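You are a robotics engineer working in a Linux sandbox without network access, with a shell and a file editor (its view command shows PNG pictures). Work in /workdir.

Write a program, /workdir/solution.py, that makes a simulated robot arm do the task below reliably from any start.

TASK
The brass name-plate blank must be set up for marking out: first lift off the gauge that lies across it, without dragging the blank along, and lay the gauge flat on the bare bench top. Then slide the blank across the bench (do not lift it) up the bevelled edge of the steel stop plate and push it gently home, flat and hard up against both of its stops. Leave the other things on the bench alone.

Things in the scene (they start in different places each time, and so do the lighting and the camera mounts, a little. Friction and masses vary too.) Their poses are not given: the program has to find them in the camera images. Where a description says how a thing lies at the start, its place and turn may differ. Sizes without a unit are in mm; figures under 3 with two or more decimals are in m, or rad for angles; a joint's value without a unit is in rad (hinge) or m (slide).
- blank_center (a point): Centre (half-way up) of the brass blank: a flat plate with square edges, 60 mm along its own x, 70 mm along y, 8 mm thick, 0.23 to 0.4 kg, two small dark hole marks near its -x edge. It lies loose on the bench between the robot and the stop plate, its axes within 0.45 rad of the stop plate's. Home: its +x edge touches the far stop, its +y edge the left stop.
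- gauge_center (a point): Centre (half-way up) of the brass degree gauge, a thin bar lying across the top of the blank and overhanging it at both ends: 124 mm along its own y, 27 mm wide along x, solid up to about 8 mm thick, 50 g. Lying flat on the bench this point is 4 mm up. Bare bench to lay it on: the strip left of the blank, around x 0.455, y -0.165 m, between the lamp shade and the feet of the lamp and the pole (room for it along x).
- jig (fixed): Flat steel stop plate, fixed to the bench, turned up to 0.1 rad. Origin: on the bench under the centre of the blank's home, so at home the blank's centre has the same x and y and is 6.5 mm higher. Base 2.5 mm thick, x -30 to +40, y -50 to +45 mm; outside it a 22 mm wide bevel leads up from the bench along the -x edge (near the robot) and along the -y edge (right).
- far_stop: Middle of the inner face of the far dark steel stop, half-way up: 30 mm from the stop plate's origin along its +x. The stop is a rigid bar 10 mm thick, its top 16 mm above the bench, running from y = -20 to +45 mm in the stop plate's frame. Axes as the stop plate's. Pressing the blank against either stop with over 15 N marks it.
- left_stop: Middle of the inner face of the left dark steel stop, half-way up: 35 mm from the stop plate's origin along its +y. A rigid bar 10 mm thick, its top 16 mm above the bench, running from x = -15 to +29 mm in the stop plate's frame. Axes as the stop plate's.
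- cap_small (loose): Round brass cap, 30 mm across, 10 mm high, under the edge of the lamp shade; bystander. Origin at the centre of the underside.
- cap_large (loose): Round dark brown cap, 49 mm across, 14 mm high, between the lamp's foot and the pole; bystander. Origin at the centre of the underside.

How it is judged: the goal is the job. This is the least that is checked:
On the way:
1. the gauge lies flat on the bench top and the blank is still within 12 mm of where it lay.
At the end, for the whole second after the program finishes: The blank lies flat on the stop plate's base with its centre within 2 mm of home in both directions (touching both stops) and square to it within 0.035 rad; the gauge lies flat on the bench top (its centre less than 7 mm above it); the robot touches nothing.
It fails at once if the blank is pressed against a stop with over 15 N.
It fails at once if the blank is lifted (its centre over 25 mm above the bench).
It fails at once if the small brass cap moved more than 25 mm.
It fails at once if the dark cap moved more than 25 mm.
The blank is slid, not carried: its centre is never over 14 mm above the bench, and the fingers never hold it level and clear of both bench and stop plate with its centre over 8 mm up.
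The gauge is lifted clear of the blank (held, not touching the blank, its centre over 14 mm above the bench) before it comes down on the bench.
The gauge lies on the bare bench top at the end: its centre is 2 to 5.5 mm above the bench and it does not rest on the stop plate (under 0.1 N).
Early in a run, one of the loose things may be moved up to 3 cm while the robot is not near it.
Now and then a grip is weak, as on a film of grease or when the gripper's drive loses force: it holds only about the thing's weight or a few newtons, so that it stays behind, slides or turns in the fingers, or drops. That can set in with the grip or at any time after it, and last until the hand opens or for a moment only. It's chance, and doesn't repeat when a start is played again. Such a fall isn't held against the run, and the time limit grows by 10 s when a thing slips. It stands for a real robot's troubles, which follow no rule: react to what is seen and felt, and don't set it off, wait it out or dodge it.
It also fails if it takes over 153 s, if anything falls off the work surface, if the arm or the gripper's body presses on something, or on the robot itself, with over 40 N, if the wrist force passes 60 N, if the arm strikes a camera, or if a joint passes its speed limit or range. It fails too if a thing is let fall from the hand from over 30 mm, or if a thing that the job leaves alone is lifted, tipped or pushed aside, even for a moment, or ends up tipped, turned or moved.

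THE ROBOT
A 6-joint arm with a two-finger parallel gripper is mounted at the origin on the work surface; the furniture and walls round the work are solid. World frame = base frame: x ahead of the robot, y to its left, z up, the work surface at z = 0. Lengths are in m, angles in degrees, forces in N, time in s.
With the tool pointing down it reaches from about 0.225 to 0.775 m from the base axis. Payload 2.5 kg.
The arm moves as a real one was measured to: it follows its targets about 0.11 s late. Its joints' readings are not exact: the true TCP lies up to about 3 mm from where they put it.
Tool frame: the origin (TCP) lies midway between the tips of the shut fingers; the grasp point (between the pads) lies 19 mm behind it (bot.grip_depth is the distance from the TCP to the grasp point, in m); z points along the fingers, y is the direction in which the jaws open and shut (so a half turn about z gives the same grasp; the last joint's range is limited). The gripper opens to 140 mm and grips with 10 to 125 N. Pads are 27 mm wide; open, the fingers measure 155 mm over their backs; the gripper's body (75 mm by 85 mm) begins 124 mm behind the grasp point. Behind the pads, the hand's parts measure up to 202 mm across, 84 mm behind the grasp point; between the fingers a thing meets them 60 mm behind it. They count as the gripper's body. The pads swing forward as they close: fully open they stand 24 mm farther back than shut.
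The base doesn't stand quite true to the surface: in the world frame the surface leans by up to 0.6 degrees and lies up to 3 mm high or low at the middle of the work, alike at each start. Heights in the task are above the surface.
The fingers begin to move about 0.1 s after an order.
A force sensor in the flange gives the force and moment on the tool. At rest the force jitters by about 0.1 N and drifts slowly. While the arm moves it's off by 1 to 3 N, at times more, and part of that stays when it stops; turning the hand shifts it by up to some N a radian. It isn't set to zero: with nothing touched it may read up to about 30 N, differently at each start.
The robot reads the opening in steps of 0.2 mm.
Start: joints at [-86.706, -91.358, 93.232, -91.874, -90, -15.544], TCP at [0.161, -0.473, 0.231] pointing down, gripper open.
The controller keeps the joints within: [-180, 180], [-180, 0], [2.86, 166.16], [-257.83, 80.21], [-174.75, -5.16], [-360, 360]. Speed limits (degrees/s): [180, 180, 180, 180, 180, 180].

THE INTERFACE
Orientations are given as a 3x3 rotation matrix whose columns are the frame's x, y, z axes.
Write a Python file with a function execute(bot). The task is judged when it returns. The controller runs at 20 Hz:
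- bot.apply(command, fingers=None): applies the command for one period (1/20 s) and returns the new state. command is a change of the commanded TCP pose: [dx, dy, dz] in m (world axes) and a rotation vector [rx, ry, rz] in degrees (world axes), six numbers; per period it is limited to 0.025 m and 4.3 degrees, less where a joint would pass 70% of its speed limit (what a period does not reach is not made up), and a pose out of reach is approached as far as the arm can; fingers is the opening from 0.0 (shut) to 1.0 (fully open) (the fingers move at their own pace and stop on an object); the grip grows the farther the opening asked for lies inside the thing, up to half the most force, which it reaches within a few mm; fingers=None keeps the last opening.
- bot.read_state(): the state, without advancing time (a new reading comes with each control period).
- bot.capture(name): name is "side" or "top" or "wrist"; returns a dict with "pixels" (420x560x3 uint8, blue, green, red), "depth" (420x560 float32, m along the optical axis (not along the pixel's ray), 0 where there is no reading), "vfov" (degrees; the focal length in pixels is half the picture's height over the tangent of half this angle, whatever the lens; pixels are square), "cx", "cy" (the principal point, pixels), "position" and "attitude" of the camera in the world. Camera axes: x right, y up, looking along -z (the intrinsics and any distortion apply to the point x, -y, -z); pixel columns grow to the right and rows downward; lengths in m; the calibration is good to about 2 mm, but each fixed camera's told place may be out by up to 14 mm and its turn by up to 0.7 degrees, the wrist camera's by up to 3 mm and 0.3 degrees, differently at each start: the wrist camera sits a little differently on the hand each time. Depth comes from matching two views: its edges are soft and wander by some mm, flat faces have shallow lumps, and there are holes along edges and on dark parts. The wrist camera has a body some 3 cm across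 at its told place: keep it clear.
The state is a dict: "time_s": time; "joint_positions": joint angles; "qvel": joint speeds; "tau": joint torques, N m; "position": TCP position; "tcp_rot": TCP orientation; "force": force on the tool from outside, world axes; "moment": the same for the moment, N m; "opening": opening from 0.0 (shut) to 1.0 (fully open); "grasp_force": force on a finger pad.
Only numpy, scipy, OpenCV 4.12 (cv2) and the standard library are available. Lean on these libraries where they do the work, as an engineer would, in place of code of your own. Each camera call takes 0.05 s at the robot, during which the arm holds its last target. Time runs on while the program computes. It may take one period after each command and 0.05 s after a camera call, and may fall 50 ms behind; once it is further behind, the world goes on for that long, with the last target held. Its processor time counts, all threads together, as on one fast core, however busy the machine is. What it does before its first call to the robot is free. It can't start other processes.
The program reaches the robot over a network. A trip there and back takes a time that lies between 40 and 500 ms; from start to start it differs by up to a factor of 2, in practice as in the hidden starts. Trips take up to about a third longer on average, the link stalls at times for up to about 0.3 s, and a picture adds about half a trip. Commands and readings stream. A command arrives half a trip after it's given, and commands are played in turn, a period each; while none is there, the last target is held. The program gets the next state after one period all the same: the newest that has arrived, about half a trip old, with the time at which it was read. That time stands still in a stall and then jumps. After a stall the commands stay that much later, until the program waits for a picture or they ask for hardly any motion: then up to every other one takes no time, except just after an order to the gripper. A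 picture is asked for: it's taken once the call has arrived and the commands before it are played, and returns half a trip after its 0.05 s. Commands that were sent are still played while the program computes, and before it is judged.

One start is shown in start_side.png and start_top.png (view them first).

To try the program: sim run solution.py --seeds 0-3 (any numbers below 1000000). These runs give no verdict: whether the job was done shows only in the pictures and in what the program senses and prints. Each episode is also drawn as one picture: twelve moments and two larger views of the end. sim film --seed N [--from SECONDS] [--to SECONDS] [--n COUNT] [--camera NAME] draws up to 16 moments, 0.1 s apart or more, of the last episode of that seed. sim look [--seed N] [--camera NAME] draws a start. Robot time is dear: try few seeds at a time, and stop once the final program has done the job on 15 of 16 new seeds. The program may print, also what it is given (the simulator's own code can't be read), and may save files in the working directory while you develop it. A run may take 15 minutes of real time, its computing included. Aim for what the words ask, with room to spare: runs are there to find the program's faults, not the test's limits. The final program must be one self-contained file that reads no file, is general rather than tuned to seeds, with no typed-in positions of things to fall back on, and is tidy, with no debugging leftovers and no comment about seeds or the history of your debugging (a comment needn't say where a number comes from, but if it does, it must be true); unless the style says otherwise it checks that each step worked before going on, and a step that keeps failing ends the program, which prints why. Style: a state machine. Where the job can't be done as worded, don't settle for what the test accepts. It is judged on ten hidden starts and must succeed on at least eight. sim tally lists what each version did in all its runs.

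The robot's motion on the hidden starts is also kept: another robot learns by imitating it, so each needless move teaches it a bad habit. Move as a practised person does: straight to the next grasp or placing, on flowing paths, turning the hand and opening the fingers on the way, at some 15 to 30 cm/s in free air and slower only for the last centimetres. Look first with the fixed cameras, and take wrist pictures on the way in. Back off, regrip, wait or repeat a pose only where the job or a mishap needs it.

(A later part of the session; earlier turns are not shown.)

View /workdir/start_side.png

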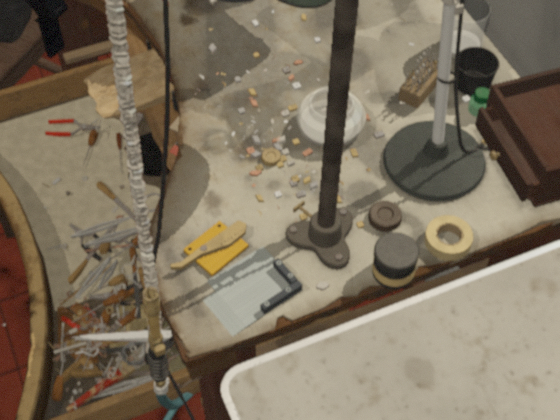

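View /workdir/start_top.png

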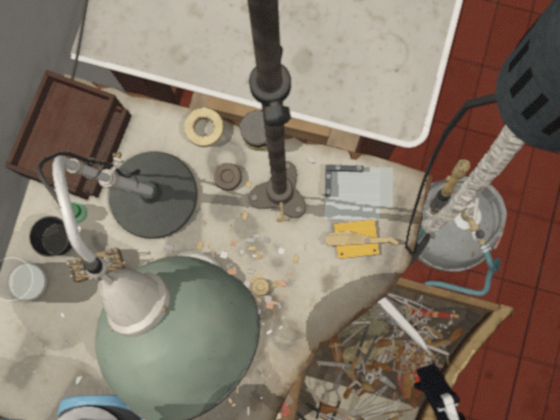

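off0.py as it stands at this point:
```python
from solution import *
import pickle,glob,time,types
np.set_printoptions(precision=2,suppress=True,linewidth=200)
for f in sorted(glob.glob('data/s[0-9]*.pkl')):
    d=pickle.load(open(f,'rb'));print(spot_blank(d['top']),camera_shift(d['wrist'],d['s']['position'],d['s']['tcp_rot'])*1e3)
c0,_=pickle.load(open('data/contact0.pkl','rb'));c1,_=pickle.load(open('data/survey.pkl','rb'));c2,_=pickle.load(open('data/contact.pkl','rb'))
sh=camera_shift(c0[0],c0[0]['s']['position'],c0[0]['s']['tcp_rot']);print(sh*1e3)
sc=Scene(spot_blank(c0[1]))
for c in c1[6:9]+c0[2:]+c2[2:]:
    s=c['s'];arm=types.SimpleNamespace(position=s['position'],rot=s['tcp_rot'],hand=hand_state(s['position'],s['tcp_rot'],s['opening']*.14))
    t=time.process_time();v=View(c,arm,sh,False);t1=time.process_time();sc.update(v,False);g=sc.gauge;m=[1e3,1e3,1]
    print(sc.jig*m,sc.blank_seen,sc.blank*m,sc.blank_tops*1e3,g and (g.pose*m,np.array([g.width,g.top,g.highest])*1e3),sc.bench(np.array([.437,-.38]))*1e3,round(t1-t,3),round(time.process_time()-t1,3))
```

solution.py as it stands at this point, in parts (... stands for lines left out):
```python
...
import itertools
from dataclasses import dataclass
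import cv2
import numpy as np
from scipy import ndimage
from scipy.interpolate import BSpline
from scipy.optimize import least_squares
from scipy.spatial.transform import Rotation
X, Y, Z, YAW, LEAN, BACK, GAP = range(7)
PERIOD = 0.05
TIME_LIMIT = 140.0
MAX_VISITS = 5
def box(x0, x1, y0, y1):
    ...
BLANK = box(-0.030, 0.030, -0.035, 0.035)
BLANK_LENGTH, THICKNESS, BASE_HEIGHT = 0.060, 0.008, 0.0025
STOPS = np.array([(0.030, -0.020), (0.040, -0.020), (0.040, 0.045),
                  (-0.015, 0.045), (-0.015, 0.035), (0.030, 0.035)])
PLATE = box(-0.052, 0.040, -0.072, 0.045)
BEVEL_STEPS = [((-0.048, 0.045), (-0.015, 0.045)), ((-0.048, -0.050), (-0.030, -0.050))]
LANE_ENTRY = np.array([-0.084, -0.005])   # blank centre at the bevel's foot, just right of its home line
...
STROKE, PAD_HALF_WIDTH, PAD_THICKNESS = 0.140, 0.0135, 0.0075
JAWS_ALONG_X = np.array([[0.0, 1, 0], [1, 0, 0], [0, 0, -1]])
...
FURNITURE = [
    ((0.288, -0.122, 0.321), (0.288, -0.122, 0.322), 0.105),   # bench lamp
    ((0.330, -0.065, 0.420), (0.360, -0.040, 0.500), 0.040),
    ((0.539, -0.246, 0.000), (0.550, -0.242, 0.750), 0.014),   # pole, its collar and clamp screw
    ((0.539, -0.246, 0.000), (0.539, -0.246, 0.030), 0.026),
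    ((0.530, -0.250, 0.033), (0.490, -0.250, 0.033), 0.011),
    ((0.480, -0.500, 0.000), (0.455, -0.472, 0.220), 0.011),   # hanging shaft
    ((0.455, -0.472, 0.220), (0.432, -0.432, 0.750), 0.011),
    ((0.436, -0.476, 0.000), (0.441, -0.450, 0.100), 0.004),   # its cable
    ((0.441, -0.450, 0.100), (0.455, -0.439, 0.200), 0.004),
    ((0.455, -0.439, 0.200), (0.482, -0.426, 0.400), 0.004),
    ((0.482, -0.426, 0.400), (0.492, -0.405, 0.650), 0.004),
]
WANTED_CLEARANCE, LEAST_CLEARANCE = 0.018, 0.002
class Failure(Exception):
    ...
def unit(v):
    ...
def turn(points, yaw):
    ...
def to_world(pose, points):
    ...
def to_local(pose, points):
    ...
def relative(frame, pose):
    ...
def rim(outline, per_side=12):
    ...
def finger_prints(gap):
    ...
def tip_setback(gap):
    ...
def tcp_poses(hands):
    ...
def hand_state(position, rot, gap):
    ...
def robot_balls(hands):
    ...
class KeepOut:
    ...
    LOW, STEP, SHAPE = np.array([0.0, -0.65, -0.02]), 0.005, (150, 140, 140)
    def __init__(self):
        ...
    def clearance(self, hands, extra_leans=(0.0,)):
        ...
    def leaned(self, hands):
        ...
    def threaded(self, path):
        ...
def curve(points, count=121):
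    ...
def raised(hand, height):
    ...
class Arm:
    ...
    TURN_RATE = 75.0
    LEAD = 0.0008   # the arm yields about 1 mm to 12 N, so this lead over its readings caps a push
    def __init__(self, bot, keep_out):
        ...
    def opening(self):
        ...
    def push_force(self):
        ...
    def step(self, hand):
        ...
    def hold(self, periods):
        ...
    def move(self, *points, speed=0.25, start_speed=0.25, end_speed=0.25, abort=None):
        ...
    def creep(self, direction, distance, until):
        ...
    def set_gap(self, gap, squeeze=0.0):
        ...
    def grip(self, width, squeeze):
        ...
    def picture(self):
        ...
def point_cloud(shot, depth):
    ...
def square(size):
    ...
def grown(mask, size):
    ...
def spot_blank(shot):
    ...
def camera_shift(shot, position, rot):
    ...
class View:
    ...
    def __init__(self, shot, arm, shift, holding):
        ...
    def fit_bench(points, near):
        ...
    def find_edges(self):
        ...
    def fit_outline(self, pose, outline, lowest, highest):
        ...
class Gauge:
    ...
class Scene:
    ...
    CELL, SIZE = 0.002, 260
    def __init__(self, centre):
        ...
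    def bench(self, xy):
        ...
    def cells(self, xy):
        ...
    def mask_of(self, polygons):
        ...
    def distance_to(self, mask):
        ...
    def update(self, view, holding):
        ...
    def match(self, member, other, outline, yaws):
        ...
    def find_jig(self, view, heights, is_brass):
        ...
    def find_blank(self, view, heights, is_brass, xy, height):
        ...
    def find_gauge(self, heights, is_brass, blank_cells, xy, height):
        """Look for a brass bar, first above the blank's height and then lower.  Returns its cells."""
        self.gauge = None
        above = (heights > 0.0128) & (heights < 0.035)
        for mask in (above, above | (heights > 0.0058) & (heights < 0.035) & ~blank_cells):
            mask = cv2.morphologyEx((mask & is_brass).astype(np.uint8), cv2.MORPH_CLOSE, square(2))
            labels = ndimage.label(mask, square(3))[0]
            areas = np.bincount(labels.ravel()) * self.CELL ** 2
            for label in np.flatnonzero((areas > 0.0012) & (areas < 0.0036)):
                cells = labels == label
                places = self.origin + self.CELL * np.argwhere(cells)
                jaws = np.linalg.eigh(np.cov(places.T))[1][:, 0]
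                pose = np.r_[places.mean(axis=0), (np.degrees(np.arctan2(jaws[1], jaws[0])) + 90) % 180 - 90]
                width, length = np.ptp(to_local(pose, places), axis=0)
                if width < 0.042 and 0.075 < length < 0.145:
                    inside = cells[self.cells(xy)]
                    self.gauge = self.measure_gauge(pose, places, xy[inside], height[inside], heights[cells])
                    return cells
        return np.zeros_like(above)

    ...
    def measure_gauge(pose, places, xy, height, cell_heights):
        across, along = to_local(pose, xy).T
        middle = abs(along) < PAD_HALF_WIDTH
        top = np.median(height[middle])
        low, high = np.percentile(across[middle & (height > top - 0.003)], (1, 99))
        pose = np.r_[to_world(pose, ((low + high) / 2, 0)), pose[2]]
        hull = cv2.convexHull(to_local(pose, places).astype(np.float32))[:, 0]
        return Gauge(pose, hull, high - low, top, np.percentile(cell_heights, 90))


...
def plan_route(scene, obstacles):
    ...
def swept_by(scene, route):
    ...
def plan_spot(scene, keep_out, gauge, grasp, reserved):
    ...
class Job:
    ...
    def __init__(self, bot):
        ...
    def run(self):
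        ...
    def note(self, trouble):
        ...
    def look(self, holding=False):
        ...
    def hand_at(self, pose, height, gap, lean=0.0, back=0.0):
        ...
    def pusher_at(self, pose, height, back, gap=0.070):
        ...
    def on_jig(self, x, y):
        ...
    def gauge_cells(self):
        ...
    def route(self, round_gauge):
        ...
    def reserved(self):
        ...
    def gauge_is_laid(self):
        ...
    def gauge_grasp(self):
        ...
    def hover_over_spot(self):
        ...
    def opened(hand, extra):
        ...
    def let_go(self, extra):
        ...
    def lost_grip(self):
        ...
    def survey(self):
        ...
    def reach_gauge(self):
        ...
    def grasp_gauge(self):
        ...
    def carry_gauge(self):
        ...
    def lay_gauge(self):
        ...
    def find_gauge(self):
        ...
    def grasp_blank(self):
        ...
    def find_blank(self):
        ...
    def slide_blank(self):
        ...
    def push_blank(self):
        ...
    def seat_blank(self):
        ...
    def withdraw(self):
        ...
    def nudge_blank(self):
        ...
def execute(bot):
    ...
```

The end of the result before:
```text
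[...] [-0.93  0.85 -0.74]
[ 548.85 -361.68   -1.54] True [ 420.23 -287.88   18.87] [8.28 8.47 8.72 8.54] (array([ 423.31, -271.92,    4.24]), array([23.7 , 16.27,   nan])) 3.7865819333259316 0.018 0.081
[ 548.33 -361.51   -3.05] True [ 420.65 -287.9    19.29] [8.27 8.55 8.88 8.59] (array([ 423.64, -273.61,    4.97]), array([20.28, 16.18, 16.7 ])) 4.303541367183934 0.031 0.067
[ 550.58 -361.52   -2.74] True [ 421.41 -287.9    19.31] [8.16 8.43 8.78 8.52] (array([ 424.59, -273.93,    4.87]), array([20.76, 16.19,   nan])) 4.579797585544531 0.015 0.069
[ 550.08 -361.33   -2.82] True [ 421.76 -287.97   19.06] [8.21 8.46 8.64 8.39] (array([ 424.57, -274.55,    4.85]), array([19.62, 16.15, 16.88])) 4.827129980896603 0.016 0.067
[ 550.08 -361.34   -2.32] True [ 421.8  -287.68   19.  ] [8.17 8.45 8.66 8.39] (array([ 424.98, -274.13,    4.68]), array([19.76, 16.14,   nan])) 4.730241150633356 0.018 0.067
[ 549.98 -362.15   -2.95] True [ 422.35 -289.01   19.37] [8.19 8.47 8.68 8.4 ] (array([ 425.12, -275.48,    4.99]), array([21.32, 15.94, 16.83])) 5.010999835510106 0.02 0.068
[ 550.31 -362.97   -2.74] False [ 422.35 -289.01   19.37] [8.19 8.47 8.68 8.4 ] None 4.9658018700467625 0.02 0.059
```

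```bash
cd /workdir; python - <<'E'
s=open('solution.py').read()
s=s.replace("cv2.MORPH_CLOSE, square(2))","cv2.MORPH_CLOSE, square(3))")
s=s.replace("inside = cells[self.cells(xy)]","inside = grown(cells, 3)[self.cells(xy)]")
s=s.replace("np.percentile(cell_heights, 90)","np.nanpercentile(cell_heights, 90)")
s=s.replace("top = np.median(height[middle])","top = np.percentile(height[middle], 70)")
open('solution.py','w').write(s)
E
OMP_NUM_THREADS=1 OPENBLAS_NUM_THREADS=1 python off0.py | tail -7 | cut -c70-170
cat > go.sh <<'E'
#!/bin/bash
cd /workdir; cat solution.py wrap.txt > dev.py; sim run dev.py --seeds $1
E
chmod +x go.sh; ./go.sh 0
```

```text
.72 8.54] (array([ 423.17, -273.78,    4.24]), array([23.87, 16.34, 16.84])) 3.7865819333259316 0.023
.88 8.59] (array([ 423.1 , -275.66,    4.95]), array([21.51, 16.29, 16.71])) 4.303541367183934 0.03 0
.78 8.52] (array([ 423.92, -275.79,    4.86]), array([21.18, 16.27, 16.79])) 4.579797585544531 0.019 
.64 8.39] (array([ 424.03, -276.65,    4.82]), array([20.2 , 16.27, 16.89])) 4.827129980896603 0.021 
.66 8.39] (array([ 424.35, -276.05,    4.7 ]), array([21.24, 16.25, 16.89])) 4.730241150633356 0.02 0
.68 8.4 ] (array([ 424.72, -277.34,    4.99]), array([22.14, 16.12, 16.83])) 5.010999835510106 0.024 
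8.68 8.4 ] None 4.9658018700467625 0.019 0.057
seed 0: ran (35.77 s, 1.32 s of it while the program computed)
  peaks (forces smoothed over 0.04 s; joint_speed as a share of its limit): {'wrist_N': 8.12, 'joint_speed': 0.4}
  printed:
      0.0 survey [ 161.5 -473.2  255.  -161.2   -0.     0.   139.9]
    log r296803
          jig [ 546.8 -369.9   -4.9] blank True [-98.4  13.2  21. ] [8.6 8.4 8.6 8.9] gauge (array([ 450.7, -329. ,  -11.4]), array([21.4, 16. , 16.6])) cpu 0.11
      3.2 reach_gauge [ 350.4 -403.9  120.   -65.    24.     0.    50. ]
          jig [ 548.4 -370.5   -5.6] blank True [-98.4  11.7  21.8] [8.5 8.4 8.5 8.6] gauge (array([ 451.7, -330.2,  -12. ]), array([20.8, 16.2, 16.7])) cpu 0.10
      5.2 grasp_gauge [ 450.7 -329.2   60.1  -11.4    7.     0.    45.4]
      6.6 carry_gauge [ 451.7 -330.2   14.4  -12.     7.     0.    19.9]
          jig [ 548.4 -370.5   -5.6] blank True [-98.5  12.1  21.6] [8.1 8.1 8.1 8.2] gauge False cpu 0.09
      8.4 lay_gauge [ 347.7 -258.2   48.8  -15.    23.     0.    19.9]
          jig [ 548.7 -370.3   -5.9] blank True [-98.9  11.1  21. ] [8.2 8.1 8.3 8.4] gauge (array([ 347.9, -258.4,  -13.9]), array([20.2,  8.2,  8.8])) cpu 0.09
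     11.3 grasp_blank [ 415.2 -317.1   73.9    5.1    4.     0.    76. ]
     13.0 slide_blank [ 451.4 -349.1    7.4   15.1    1.    -0.    58.4]
          jig [ 548.7 -370.5   -5.5] blank True [-84.1  -4.7  -0.3] [9.1 8.9 8.1 8.3] gauge (array([ 347.7, -260.4,  -13.7]), array([22.4,  8.3,  8.9])) cpu 0.09
     14.3 push_blank [ 464.6 -366.6    7.8   -5.9   -1.     0.    58.4]
    14.7 s: the blank caught on something
     14.7 withdraw [ 464.6 -366.6    8.6   -5.9   -1.     0.    64.5]
          jig [ 548.5 -370.7   -4.7] blank True [-89.5  -3.4  -1.2] [8.2 8.2 8.1 8.2] gauge (array([ 347.3, -259.6,  -13.7]), array([22.2,  8.2,  8.9])) cpu 0.10
    16.1 s: the blank is seen -89.5 mm, -3.4 mm and -1.2 degrees from home
     16.1 grasp_blank [ 456.7 -365.9   43.6   -5.9   -1.     0.    64.5]
     17.6 slide_blank [ 459.  -366.7    7.8   -5.9   -1.     0.    58.4]
          jig [ 548.7 -370.5   -5.3] blank True [-84.6  -6.3   0.4] [8.3 8.1 8.2 8.3] gauge (array([ 347.4, -260.7,  -13.6]), array([22.4,  8.3,  8.9])) cpu 0.10
     18.7 push_blank [ 464.4 -368.8    8.    -4.7   -1.     0.    58.4]
    19.0 s: the blank caught on something
     19.0 withdraw [ 464.4 -368.8    8.8   -4.7   -1.     0.    64.5]
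          jig [ 548.5 -370.7   -4.8] blank True [-89.5  -4.8  -0.3] [8.1 8.1 8.3 8.3] gauge (array([ 347.5, -259.7,  -13.7]), array([21.5,  8.2,  8.8])) cpu 0.08
    20.5 s: the blank is seen -89.5 mm, -4.8 mm and -0.3 degrees from home
     20.5 grasp_blank [ 456.5 -368.    43.8   -4.7   -1.     0.    64.5]
     22.0 slide_blank [ 458.9 -368.1    7.8   -5.1   -1.    -0.    58.4]
          jig [ 549.  -370.5   -5.2] blank True [-85.1  -6.2   0. ] [8.1 8.1 8.2 8.2] gauge (array([ 347.6, -259.9,  -13.6]), array([22.3,  8.3,  8.9])) cpu 0.10
     23.0 push_blank [ 464.4 -368.7    8.    -4.8   -1.     0.    58.4]
    23.4 s: the blank caught on something
     23.4 withdraw [ 464.4 -368.7    8.8   -4.8   -1.     0.    64.5]
          jig [ 548.4 -370.5   -5. ] blank True [-89.3  -5.5  -0.3] [8.3 8.3 8.2 8.2] gauge (array([ 346.7, -260.4,  -13.9]), array([22.5,  8.2,  8.8])) cpu 0.09
    25.0 s: the blank is seen -89.3 mm, -5.5 mm and -0.3 degrees from home
     25.0 grasp_blank [ 456.5 -368.    43.8   -4.8   -1.     0.    64.5]
     26.5 slide_blank [ 459.  -368.1    7.8   -5.3   -1.     0.    58.4]
          jig [ 548.9 -370.8   -5.2] blank True [-84.9  -5.3   0.4] [8.2 8.2 8.2 8.2] gauge (array([ 347.8, -260. ,  -13.6]), array([22.7,  8.2,  8.9])) cpu 0.09
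     27.7 push_blank [ 464.3 -368.1    8.    -5.    -1.     0.    58.4]
    28.0 s: the blank caught on something
     28.0 withdraw [ 464.3 -368.1    8.8   -5.    -1.     0.    64.5]
          jig [ 548.4 -370.6   -5.1] blank True [-89.6  -5.   -0.1] [8.3 8.2 8.1 8.2] gauge (array([ 347.1, -259.6,  -13.6]), array([22.1,  8.2,  8.8])) cpu 0.10
    29.7 s: the blank is seen -89.6 mm, -5.0 mm and -0.1 degrees from home
     29.7 grasp_blank [ 456.4 -367.4   43.8   -5.    -1.     0.    64.5]
     31.2 slide_blank [ 458.8 -367.6    7.8   -5.2   -1.    -0.    58.4]
          jig [ 548.7 -370.9   -5. ] blank True [-84.8  -4.6  -0.2] [8.2 8.2 8.2 8.2] gauge (array([ 347.5, -260.8,  -13.7]), array([22.1,  8.3,  8.9])) cpu 0.09
     32.4 push_blank [ 464.3 -368.1    8.    -5.1   -1.     0.    58.4]
    32.8 s: the blank caught on something
     32.8 withdraw [ 464.4 -368.     8.8   -5.1   -1.     0.    64.5]
          jig [ 548.4 -370.5   -5. ] blank True [-89.4  -4.8  -0.5] [8.2 8.3 8.2 8.1] gauge (array([ 347.4, -259.9,  -13.7]), array([21.9,  8.2,  8.8])) cpu 0.09
    34.2 s: the blank is seen -89.4 mm, -4.8 mm and -0.5 degrees from home
    Stopped: giving up at grasp_blank: the blank is seen -89.4 mm, -4.8 mm and -0.5 degrees from home
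seed 0 drawn, picture: /workdir/pics/film_9_0.png
1 run
```

```bash
cd /workdir; cat > tr.py <<'E'
import pickle,sys,numpy as np
np.set_printoptions(precision=1,suppress=True,linewidth=200)
def load(n):
    f=open('data/%s.pkl'%n,'rb');o=[]
    while True:
        try:o.append(pickle.load(f))
        except Exception:return o
if __name__=='__main__':
    t0,t1=float(sys.argv[2]),float(sys.argv[3]);k=int(sys.argv[4]) if len(sys.argv)>4 else 1;f0=None;t=0;i=0
    for r in load(sys.argv[1]):
        if r[0]=='step':
            s=r[1];t=s['time_s'];i+=1
            if t0<=t<=t1 and i%k==0:
                if f0 is None:f0=s['force']
                print('%.2f'%t,r[2]*[1e3,1e3,1e3,1,1,1,1e3],'lag',(s['position']-r[4])*1e3,'ask %.1f open %.1f g %.1f'%(r[3]*140,s['opening']*140,s['grasp_force']),s['force']-f0)
        elif t0<=t<=t1:print(r[0],r[1])
E
python tr.py r296803 5.2 15.2 2
```

View /workdir/pics/film_9_0.png

```text
5.41 [ 450.7 -329.2   59.7  -11.4    7.     0.    45.2] lag [-0.   0.   0.5] ask 44.5 open 45.3 g 0.0 [0. 0. 0.]
5.49 [ 451.  -329.5   53.1  -11.6    7.     0.    42.9] lag [-0.3  0.4  6.9] ask 41.0 open 45.3 g 0.0 [ 0.3 -0.3  0.1]
5.60 [ 451.4 -330.    39.   -11.9    7.     0.    39.3] lag [-0.7  0.9 20.7] ask 38.1 open 45.3 g 0.0 [-0.2 -0.6 -0.2]
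5.70 [ 451.6 -330.2   26.7  -12.     7.     0.    37.4] lag [-0.9  1.1 32.8] ask 37.1 open 45.3 g 0.0 [-0.2 -0.1  0. ]
5.80 [ 451.7 -330.3   19.4  -12.     7.     0.    36.9] lag [-0.7  0.9 38.1] ask 36.8 open 44.7 g 0.0 [0.1 0.3 0.8]
5.90 [ 451.7 -330.3   16.1  -12.     7.     0.    36.8] lag [-0.4  0.5 33.3] ask 36.8 open 41.3 g 0.0 [ 0.1 -1.1  1.5]
6.00 [ 451.7 -330.3   15.2  -12.     7.     0.    36.8] lag [-0.2  0.2 22. ] ask 36.8 open 38.5 g 0.0 [1.4 0.8 0.2]
6.06 [ 451.7 -330.2   14.4  -12.     7.    -0.    20.8] lag [-0.2  0.2 15.5] ask 18.3 open 37.5 g 0.0 [ 0.7  0.4 -0.4]
6.20 [ 451.7 -330.2   14.4  -12.     7.    -0.    20.8] lag [-0.1  0.1  5.1] ask 18.3 open 36.9 g 0.0 [ 1.  -0.2  0.1]
6.29 [ 451.7 -330.2   14.4  -12.     7.    -0.    20.8] lag [-0.1  0.1  1.6] ask 18.3 open 36.9 g 0.0 [ 0.4 -0.2 -0.2]
6.39 [ 451.7 -330.2   14.4  -12.     7.    -0.    20.8] lag [-0.1  0.1  0.3] ask 18.3 open 36.9 g 0.0 [ 0.8 -0.1  0.3]
6.51 [ 451.7 -330.2   14.4  -12.     7.    -0.    20.8] lag [-0.  0.  0.] ask 18.3 open 24.9 g 0.1 [0.3 0.  0.5]
6.60 [ 451.7 -330.2   14.4  -12.     7.    -0.    20.8] lag [ 0.2 -0.2  0.3] ask 18.3 open 19.9 g 43.8 [0.1 0.5 4.9]
state carry_gauge
6.71 [ 451.7 -330.2   14.4  -12.     7.     0.    19.9] lag [ 0.2 -0.2  0.3] ask 18.4 open 19.9 g 43.8 [-0.3  0.6  4.5]
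6.80 [ 451.7 -330.2   14.9  -12.     7.     0.    19.9] lag [ 0.2 -0.2 -0.2] ask 18.4 open 19.9 g 43.8 [0.1 0.7 5.1]
6.90 [ 451.7 -330.2   18.   -12.     7.     0.    19.9] lag [ 0.2 -0.2 -3.3] ask 18.4 open 19.9 g 43.8 [-0.2  0.3  5. ]
6.97 [ 451.7 -330.2   25.8  -12.     7.     0.    19.9] lag [  0.2  -0.2 -11.1] ask 18.4 open 19.9 g 43.8 [0.  0.7 4.7]
7.10 [ 451.6 -330.1   39.8  -12.     7.     0.    19.9] lag [  0.3  -0.2 -25. ] ask 18.4 open 19.9 g 43.7 [0.4 0.5 3. ]
7.18 [ 434.2 -318.1   45.4  -12.5    9.7    0.    19.9] lag [ 17.5 -12.1 -31. ] ask 18.4 open 19.9 g 43.4 [ 0.3  0.6 -0.3]
7.29 [ 413.8 -303.9   47.2  -13.1   12.8    0.    19.9] lag [ 37.8 -26.1 -30.6] ask 18.4 open 19.9 g 43.4 [ 0.2 -0.1 -1.6]
7.40 [ 393.3 -289.8   48.2  -13.7   16.     0.    19.9] lag [ 58.3 -40.3 -24. ] ask 18.4 open 19.9 g 43.4 [ 0.6 -0.2 -1. ]
7.50 [ 373.  -275.7   48.6  -14.3   19.1    0.    19.9] lag [ 75.8 -52.3 -13.4] ask 18.4 open 19.9 g 43.4 [3.3 0.1 1.1]
7.61 [ 356.4 -264.2   48.7  -14.8   21.7    0.    19.9] lag [ 76.1 -52.7  -6.8] ask 18.4 open 19.9 g 43.4 [ 0.8  0.1 -0.6]
7.70 [ 348.8 -259.    48.8  -15.    22.8    0.    19.9] lag [ 65.5 -45.7  -4.2] ask 18.4 open 19.9 g 43.4 [ 0.7  0.7 -1.7]
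holding True
7.80 [ 347.7 -258.2   48.8  -15.    23.     0.    19.9] lag [ 46.2 -32.5  -2.5] ask 18.4 open 19.9 g 43.4 [ 0.7  0.8 -1.4]
cap wrist
state lay_gauge
8.52 [ 347.7 -258.2   48.8  -15.    23.     0.    19.9] lag [-0.  0. -0.] ask 18.4 open 19.9 g 43.4 [-0.1  0.8 -2.4]
8.64 [ 347.7 -258.2   48.   -15.    23.     0.    19.9] lag [-0.  -0.   0.8] ask 18.4 open 19.9 g 43.4 [-0.1  0.8 -2.2]
8.75 [ 347.7 -258.2   44.   -15.    23.     0.    19.9] lag [-0.   0.   4.8] ask 18.4 open 19.9 g 43.4 [-0.1  0.8 -2.4]
8.85 [ 347.7 -258.2   36.8  -15.    23.     0.    19.9] lag [-0.  0. 12.] ask 18.4 open 19.9 g 43.4 [ 0.2  0.9 -2.3]
8.93 [ 347.7 -258.2   28.8  -15.    23.     0.    19.9] lag [-0.   0.  19.9] ask 18.4 open 19.9 g 43.4 [ 0.1  0.7 -1.9]
9.04 [ 347.7 -258.2   20.8  -15.    23.     0.    19.9] lag [ 0.  -0.1 26.7] ask 18.4 open 19.9 g 43.4 [-0.2  0.6 -1.8]
9.13 [ 347.7 -258.2   13.1  -15.    23.     0.    19.9] lag [ 0.  -0.1 31. ] ask 18.4 open 19.9 g 43.4 [ 0.2  1.2 -2.3]
9.24 [ 347.7 -258.2    7.8  -15.    23.     0.    19.9] lag [ 0.  -0.1 30.1] ask 18.4 open 19.9 g 43.4 [ 0.1  1.4 -2.1]
9.35 [ 347.7 -258.2    5.2  -15.    23.     0.    19.9] lag [ 0.  -0.1 24.6] ask 18.4 open 19.9 g 43.4 [ 1.3  1.3 -2.9]
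9.45 [ 347.7 -258.2    4.4  -15.    23.     0.    19.9] lag [ 0.  -0.  17.4] ask 18.4 open 19.9 g 43.4 [ 0.2  1.2 -2.3]
9.53 [ 347.7 -258.4    4.8  -15.    23.    -0.    31.9] lag [ 0.  -0.  11.2] ask 31.9 open 19.9 g 43.2 [1.  1.6 0.2]
9.65 [ 347.7 -258.4    4.8  -15.    23.    -0.    31.9] lag [0.1 0.  4.6] ask 31.9 open 19.9 g 42.8 [0.2 0.8 1. ]
9.74 [ 347.7 -258.4    4.8  -15.    23.    -0.    31.9] lag [0.  0.  1.8] ask 31.9 open 19.9 g 42.0 [-0.1  1.5  0.5]
9.84 [ 347.7 -258.4    5.6  -15.    23.     0.    31.9] lag [ 0.1  0.  -0.2] ask 31.9 open 19.9 g 41.8 [0.6 1.4 1.3]
9.95 [ 347.7 -258.4   10.5  -15.    23.     0.    31.9] lag [ 0.1 -0.  -5.5] ask 31.9 open 22.4 g 12.8 [ 0.6  0.8 -0.6]
10.05 [ 347.7 -258.4   23.   -15.    23.     0.    31.9] lag [  0.    0.  -18.2] ask 31.9 open 31.9 g 0.0 [ 0.1  0.5 -1.7]
10.13 [ 350.7 -261.1   41.9  -14.1   22.1    0.    33.9] lag [ -3.1   2.7 -36.7] ask 38.0 open 31.9 g 0.0 [ 0.6  0.6 -1.7]
10.26 [ 363.7 -272.3   50.6  -10.2   18.5    0.    42.4] lag [-16.1  13.8 -42.7] ask 47.1 open 31.9 g 0.0 [-0.1  0.7 -2.6]
10.35 [ 378.5 -285.2   58.1   -5.8   14.3    0.    52. ] lag [-30.9  26.6 -43.9] ask 57.4 open 31.9 g 0.0 [ 0.1  0.5 -3.4]
10.43 [ 395.2 -299.7   65.6   -0.8    9.6    0.    63. ] lag [-47.7  41.2 -41. ] ask 68.1 open 31.9 g 0.0 [ 0.8  1.5 -3.4]
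10.55 [ 409.1 -311.7   71.4    3.3    5.7    0.    72. ] lag [-57.6  49.2 -25.5] ask 74.5 open 33.9 g 0.0 [-1.   1.2 -0.8]
10.65 [ 414.7 -316.6   73.7    4.9    4.2    0.    75.6] lag [-52.4  44.6 -17.3] ask 76.0 open 42.0 g 0.0 [ 0.6  0.  -0.6]
holding False
10.75 [ 415.2 -317.1   73.9    5.1    4.     0.    76. ] lag [-38.7  33.  -11.2] ask 76.0 open 51.6 g 0.0 [ 0.3 -1.2 -0.3]
cap wrist
state grasp_blank
11.50 [ 415.2 -317.1   73.9    5.1    4.     0.    76. ] lag [ 0. -0.  0.] ask 76.0 open 76.0 g 0.0 [ 1.9 -1.6 -0.2]
11.61 [ 416.9 -318.6   73.     5.6    3.9    0.    75.8] lag [-1.7  1.5  0.9] ask 75.5 open 76.0 g 0.0 [ 1.9 -1.8 -0.1]
11.69 [ 425.5 -326.1   68.1    7.9    3.2    0.    74.9] lag [-10.2   9.2   5.9] ask 74.1 open 76.0 g 0.0 [ 1.8 -1.7  0.1]
11.80 [ 440.3 -339.3   57.7   12.     1.9    0.    73.2] lag [-25.1  22.4  16.3] ask 72.4 open 76.0 g 0.0 [ 2.4 -1.6  0.1]
11.90 [ 451.4 -349.1   40.7   15.1    1.     0.    72. ] lag [-36.   32.1  33.2] ask 72.0 open 76.0 g 0.0 [ 2.5 -1.7 -0. ]
12.01 [ 451.4 -349.1   25.4   15.1    1.     0.    72. ] lag [-33.1  29.5  47. ] ask 72.0 open 75.7 g 0.0 [ 1.8 -1.9  0.4]
12.11 [ 451.4 -349.1   16.1   15.1    1.     0.    72. ] lag [-24.1  21.3  51. ] ask 72.0 open 74.5 g 0.0 [ 3.1 -1.3  2.2]
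12.21 [ 451.4 -349.1   11.3   15.1    1.     0.    72. ] lag [-10.8   9.4  45.5] ask 72.0 open 72.9 g 0.0 [ 4.8 -3.3  1.6]
12.29 [ 451.4 -349.1    9.6   15.1    1.     0.    72. ] lag [-3.1  2.7 35.7] ask 72.0 open 72.0 g 0.0 [ 5.6 -2.5  1.4]
12.39 [ 451.4 -349.1    7.6   15.1    1.    -0.    60. ] lag [-0.6  0.6 20.5] ask 57.5 open 72.0 g 0.0 [ 4.3 -2.3 -0.1]
12.51 [ 451.4 -349.1    7.6   15.1    1.    -0.    60. ] lag [-0.2  0.2  8.4] ask 57.5 open 72.0 g 0.0 [ 5.1 -1.5  0.5]
12.59 [ 451.4 -349.1    7.6   15.1    1.    -0.    60. ] lag [-0.1  0.1  3.6] ask 57.5 open 72.0 g 0.0 [ 4.5 -1.7  0.7]
12.70 [ 451.4 -349.1    7.6   15.1    1.    -0.    60. ] lag [-0.1  0.1  0.7] ask 57.5 open 72.0 g 0.0 [ 4.8 -2.2  0.9]
12.81 [ 451.4 -349.1    7.6   15.1    1.    -0.    60. ] lag [-0.   0.   0.1] ask 57.5 open 72.0 g 0.0 [ 5.3 -1.3  1.2]
12.91 [ 451.4 -349.1    7.6   15.1    1.    -0.    60. ] lag [ 0.2 -0.2  0.3] ask 57.5 open 58.4 g 23.8 [ 4.7 -2.   5.7]
13.01 [ 451.4 -349.1    7.6   15.1    1.    -0.    60. ] lag [ 0.2 -0.2  0.3] ask 57.5 open 58.4 g 24.8 [ 5.  -2.   5.2]
state slide_blank
13.09 [ 451.5 -349.2    7.4   15.     1.     0.    58.4] lag [ 0.1 -0.1  0.3] ask 56.9 open 58.4 g 24.8 [ 4.6 -1.7  5. ]
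13.21 [ 452.4 -350.3    7.5   13.6    0.9    0.    58.4] lag [-0.7  1.1  0.3] ask 56.9 open 58.4 g 24.8 [ 4.8 -1.9  5. ]
13.31 [ 455.4 -354.4    7.6    8.8    0.4    0.    58.4] lag [-3.8  5.2  0.3] ask 56.9 open 58.4 g 24.8 [ 4.9 -1.8  5. ]
13.42 [ 459.9 -360.4    7.7    1.6   -0.3    0.    58.4] lag [-8.3 11.2  0.2] ask 56.9 open 58.4 g 24.8 [ 4.6 -1.7  5.1]
13.51 [ 463.3 -364.9    7.8   -3.8   -0.8    0.    58.4] lag [-11.6  15.6   0. ] ask 56.9 open 58.1 g 30.3 [ 3.8 -0.9  6.6]
13.60 [ 464.5 -366.4    7.8   -5.7   -1.     0.    58.4] lag [-12.   16.1  -0. ] ask 56.9 open 58.1 g 30.4 [ 3.3 -1.2  6.4]
holding False
13.71 [ 464.6 -366.6    7.8   -5.9   -1.     0.    58.4] lag [-9.2 12.4  0. ] ask 56.9 open 58.1 g 30.4 [ 2.3 -0.8  6.8]
cap wrist
state push_blank
14.46 [ 464.6 -366.6    8.6   -5.9   -1.     0.    64.4] lag [ 0.3 -0.2  0.6] ask 64.4 open 58.1 g 30.6 [-0.1  0.8  9.3]
14.56 [ 464.6 -366.6    8.6   -5.9   -1.     0.    64.4] lag [ 0.3 -0.2  0.6] ask 64.4 open 58.1 g 30.6 [-0.3  0.7  9.6]
14.66 [ 464.6 -366.6    8.6   -5.9   -1.     0.    64.4] lag [ 0.3 -0.2  0.6] ask 64.5 open 58.1 g 30.6 [-0.6  1.   9.2]
state withdraw
14.76 [ 464.6 -366.6    8.6   -5.9   -1.     0.    64.5] lag [ 0.3 -0.2  0.6] ask 64.5 open 58.1 g 30.6 [-0.1  0.9  9.1]
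14.85 [ 464.  -366.6    8.6   -5.9   -1.     0.    64.5] lag [ 0.9 -0.2  0.6] ask 64.5 open 60.4 g 0.5 [ 1.4 -0.6  2.3]
14.95 [ 461.9 -366.4    8.8   -5.9   -1.     0.    64.5] lag [ 2.7 -0.3 -0.1] ask 64.5 open 64.4 g 0.0 [ 1.1 -0.7  1.1]
15.05 [ 457.9 -366.    10.1   -5.9   -1.     0.    64.5] lag [ 6.7 -0.7 -1.5] ask 64.5 open 64.4 g 0.0 [ 1.3 -0.8  1.6]
15.17 [ 456.7 -365.9   16.9   -5.9   -1.     0.    64.5] lag [ 7.7 -0.8 -8.3] ask 64.5 open 64.4 g 0.0 [ 0.8 -0.7  1.5]
```

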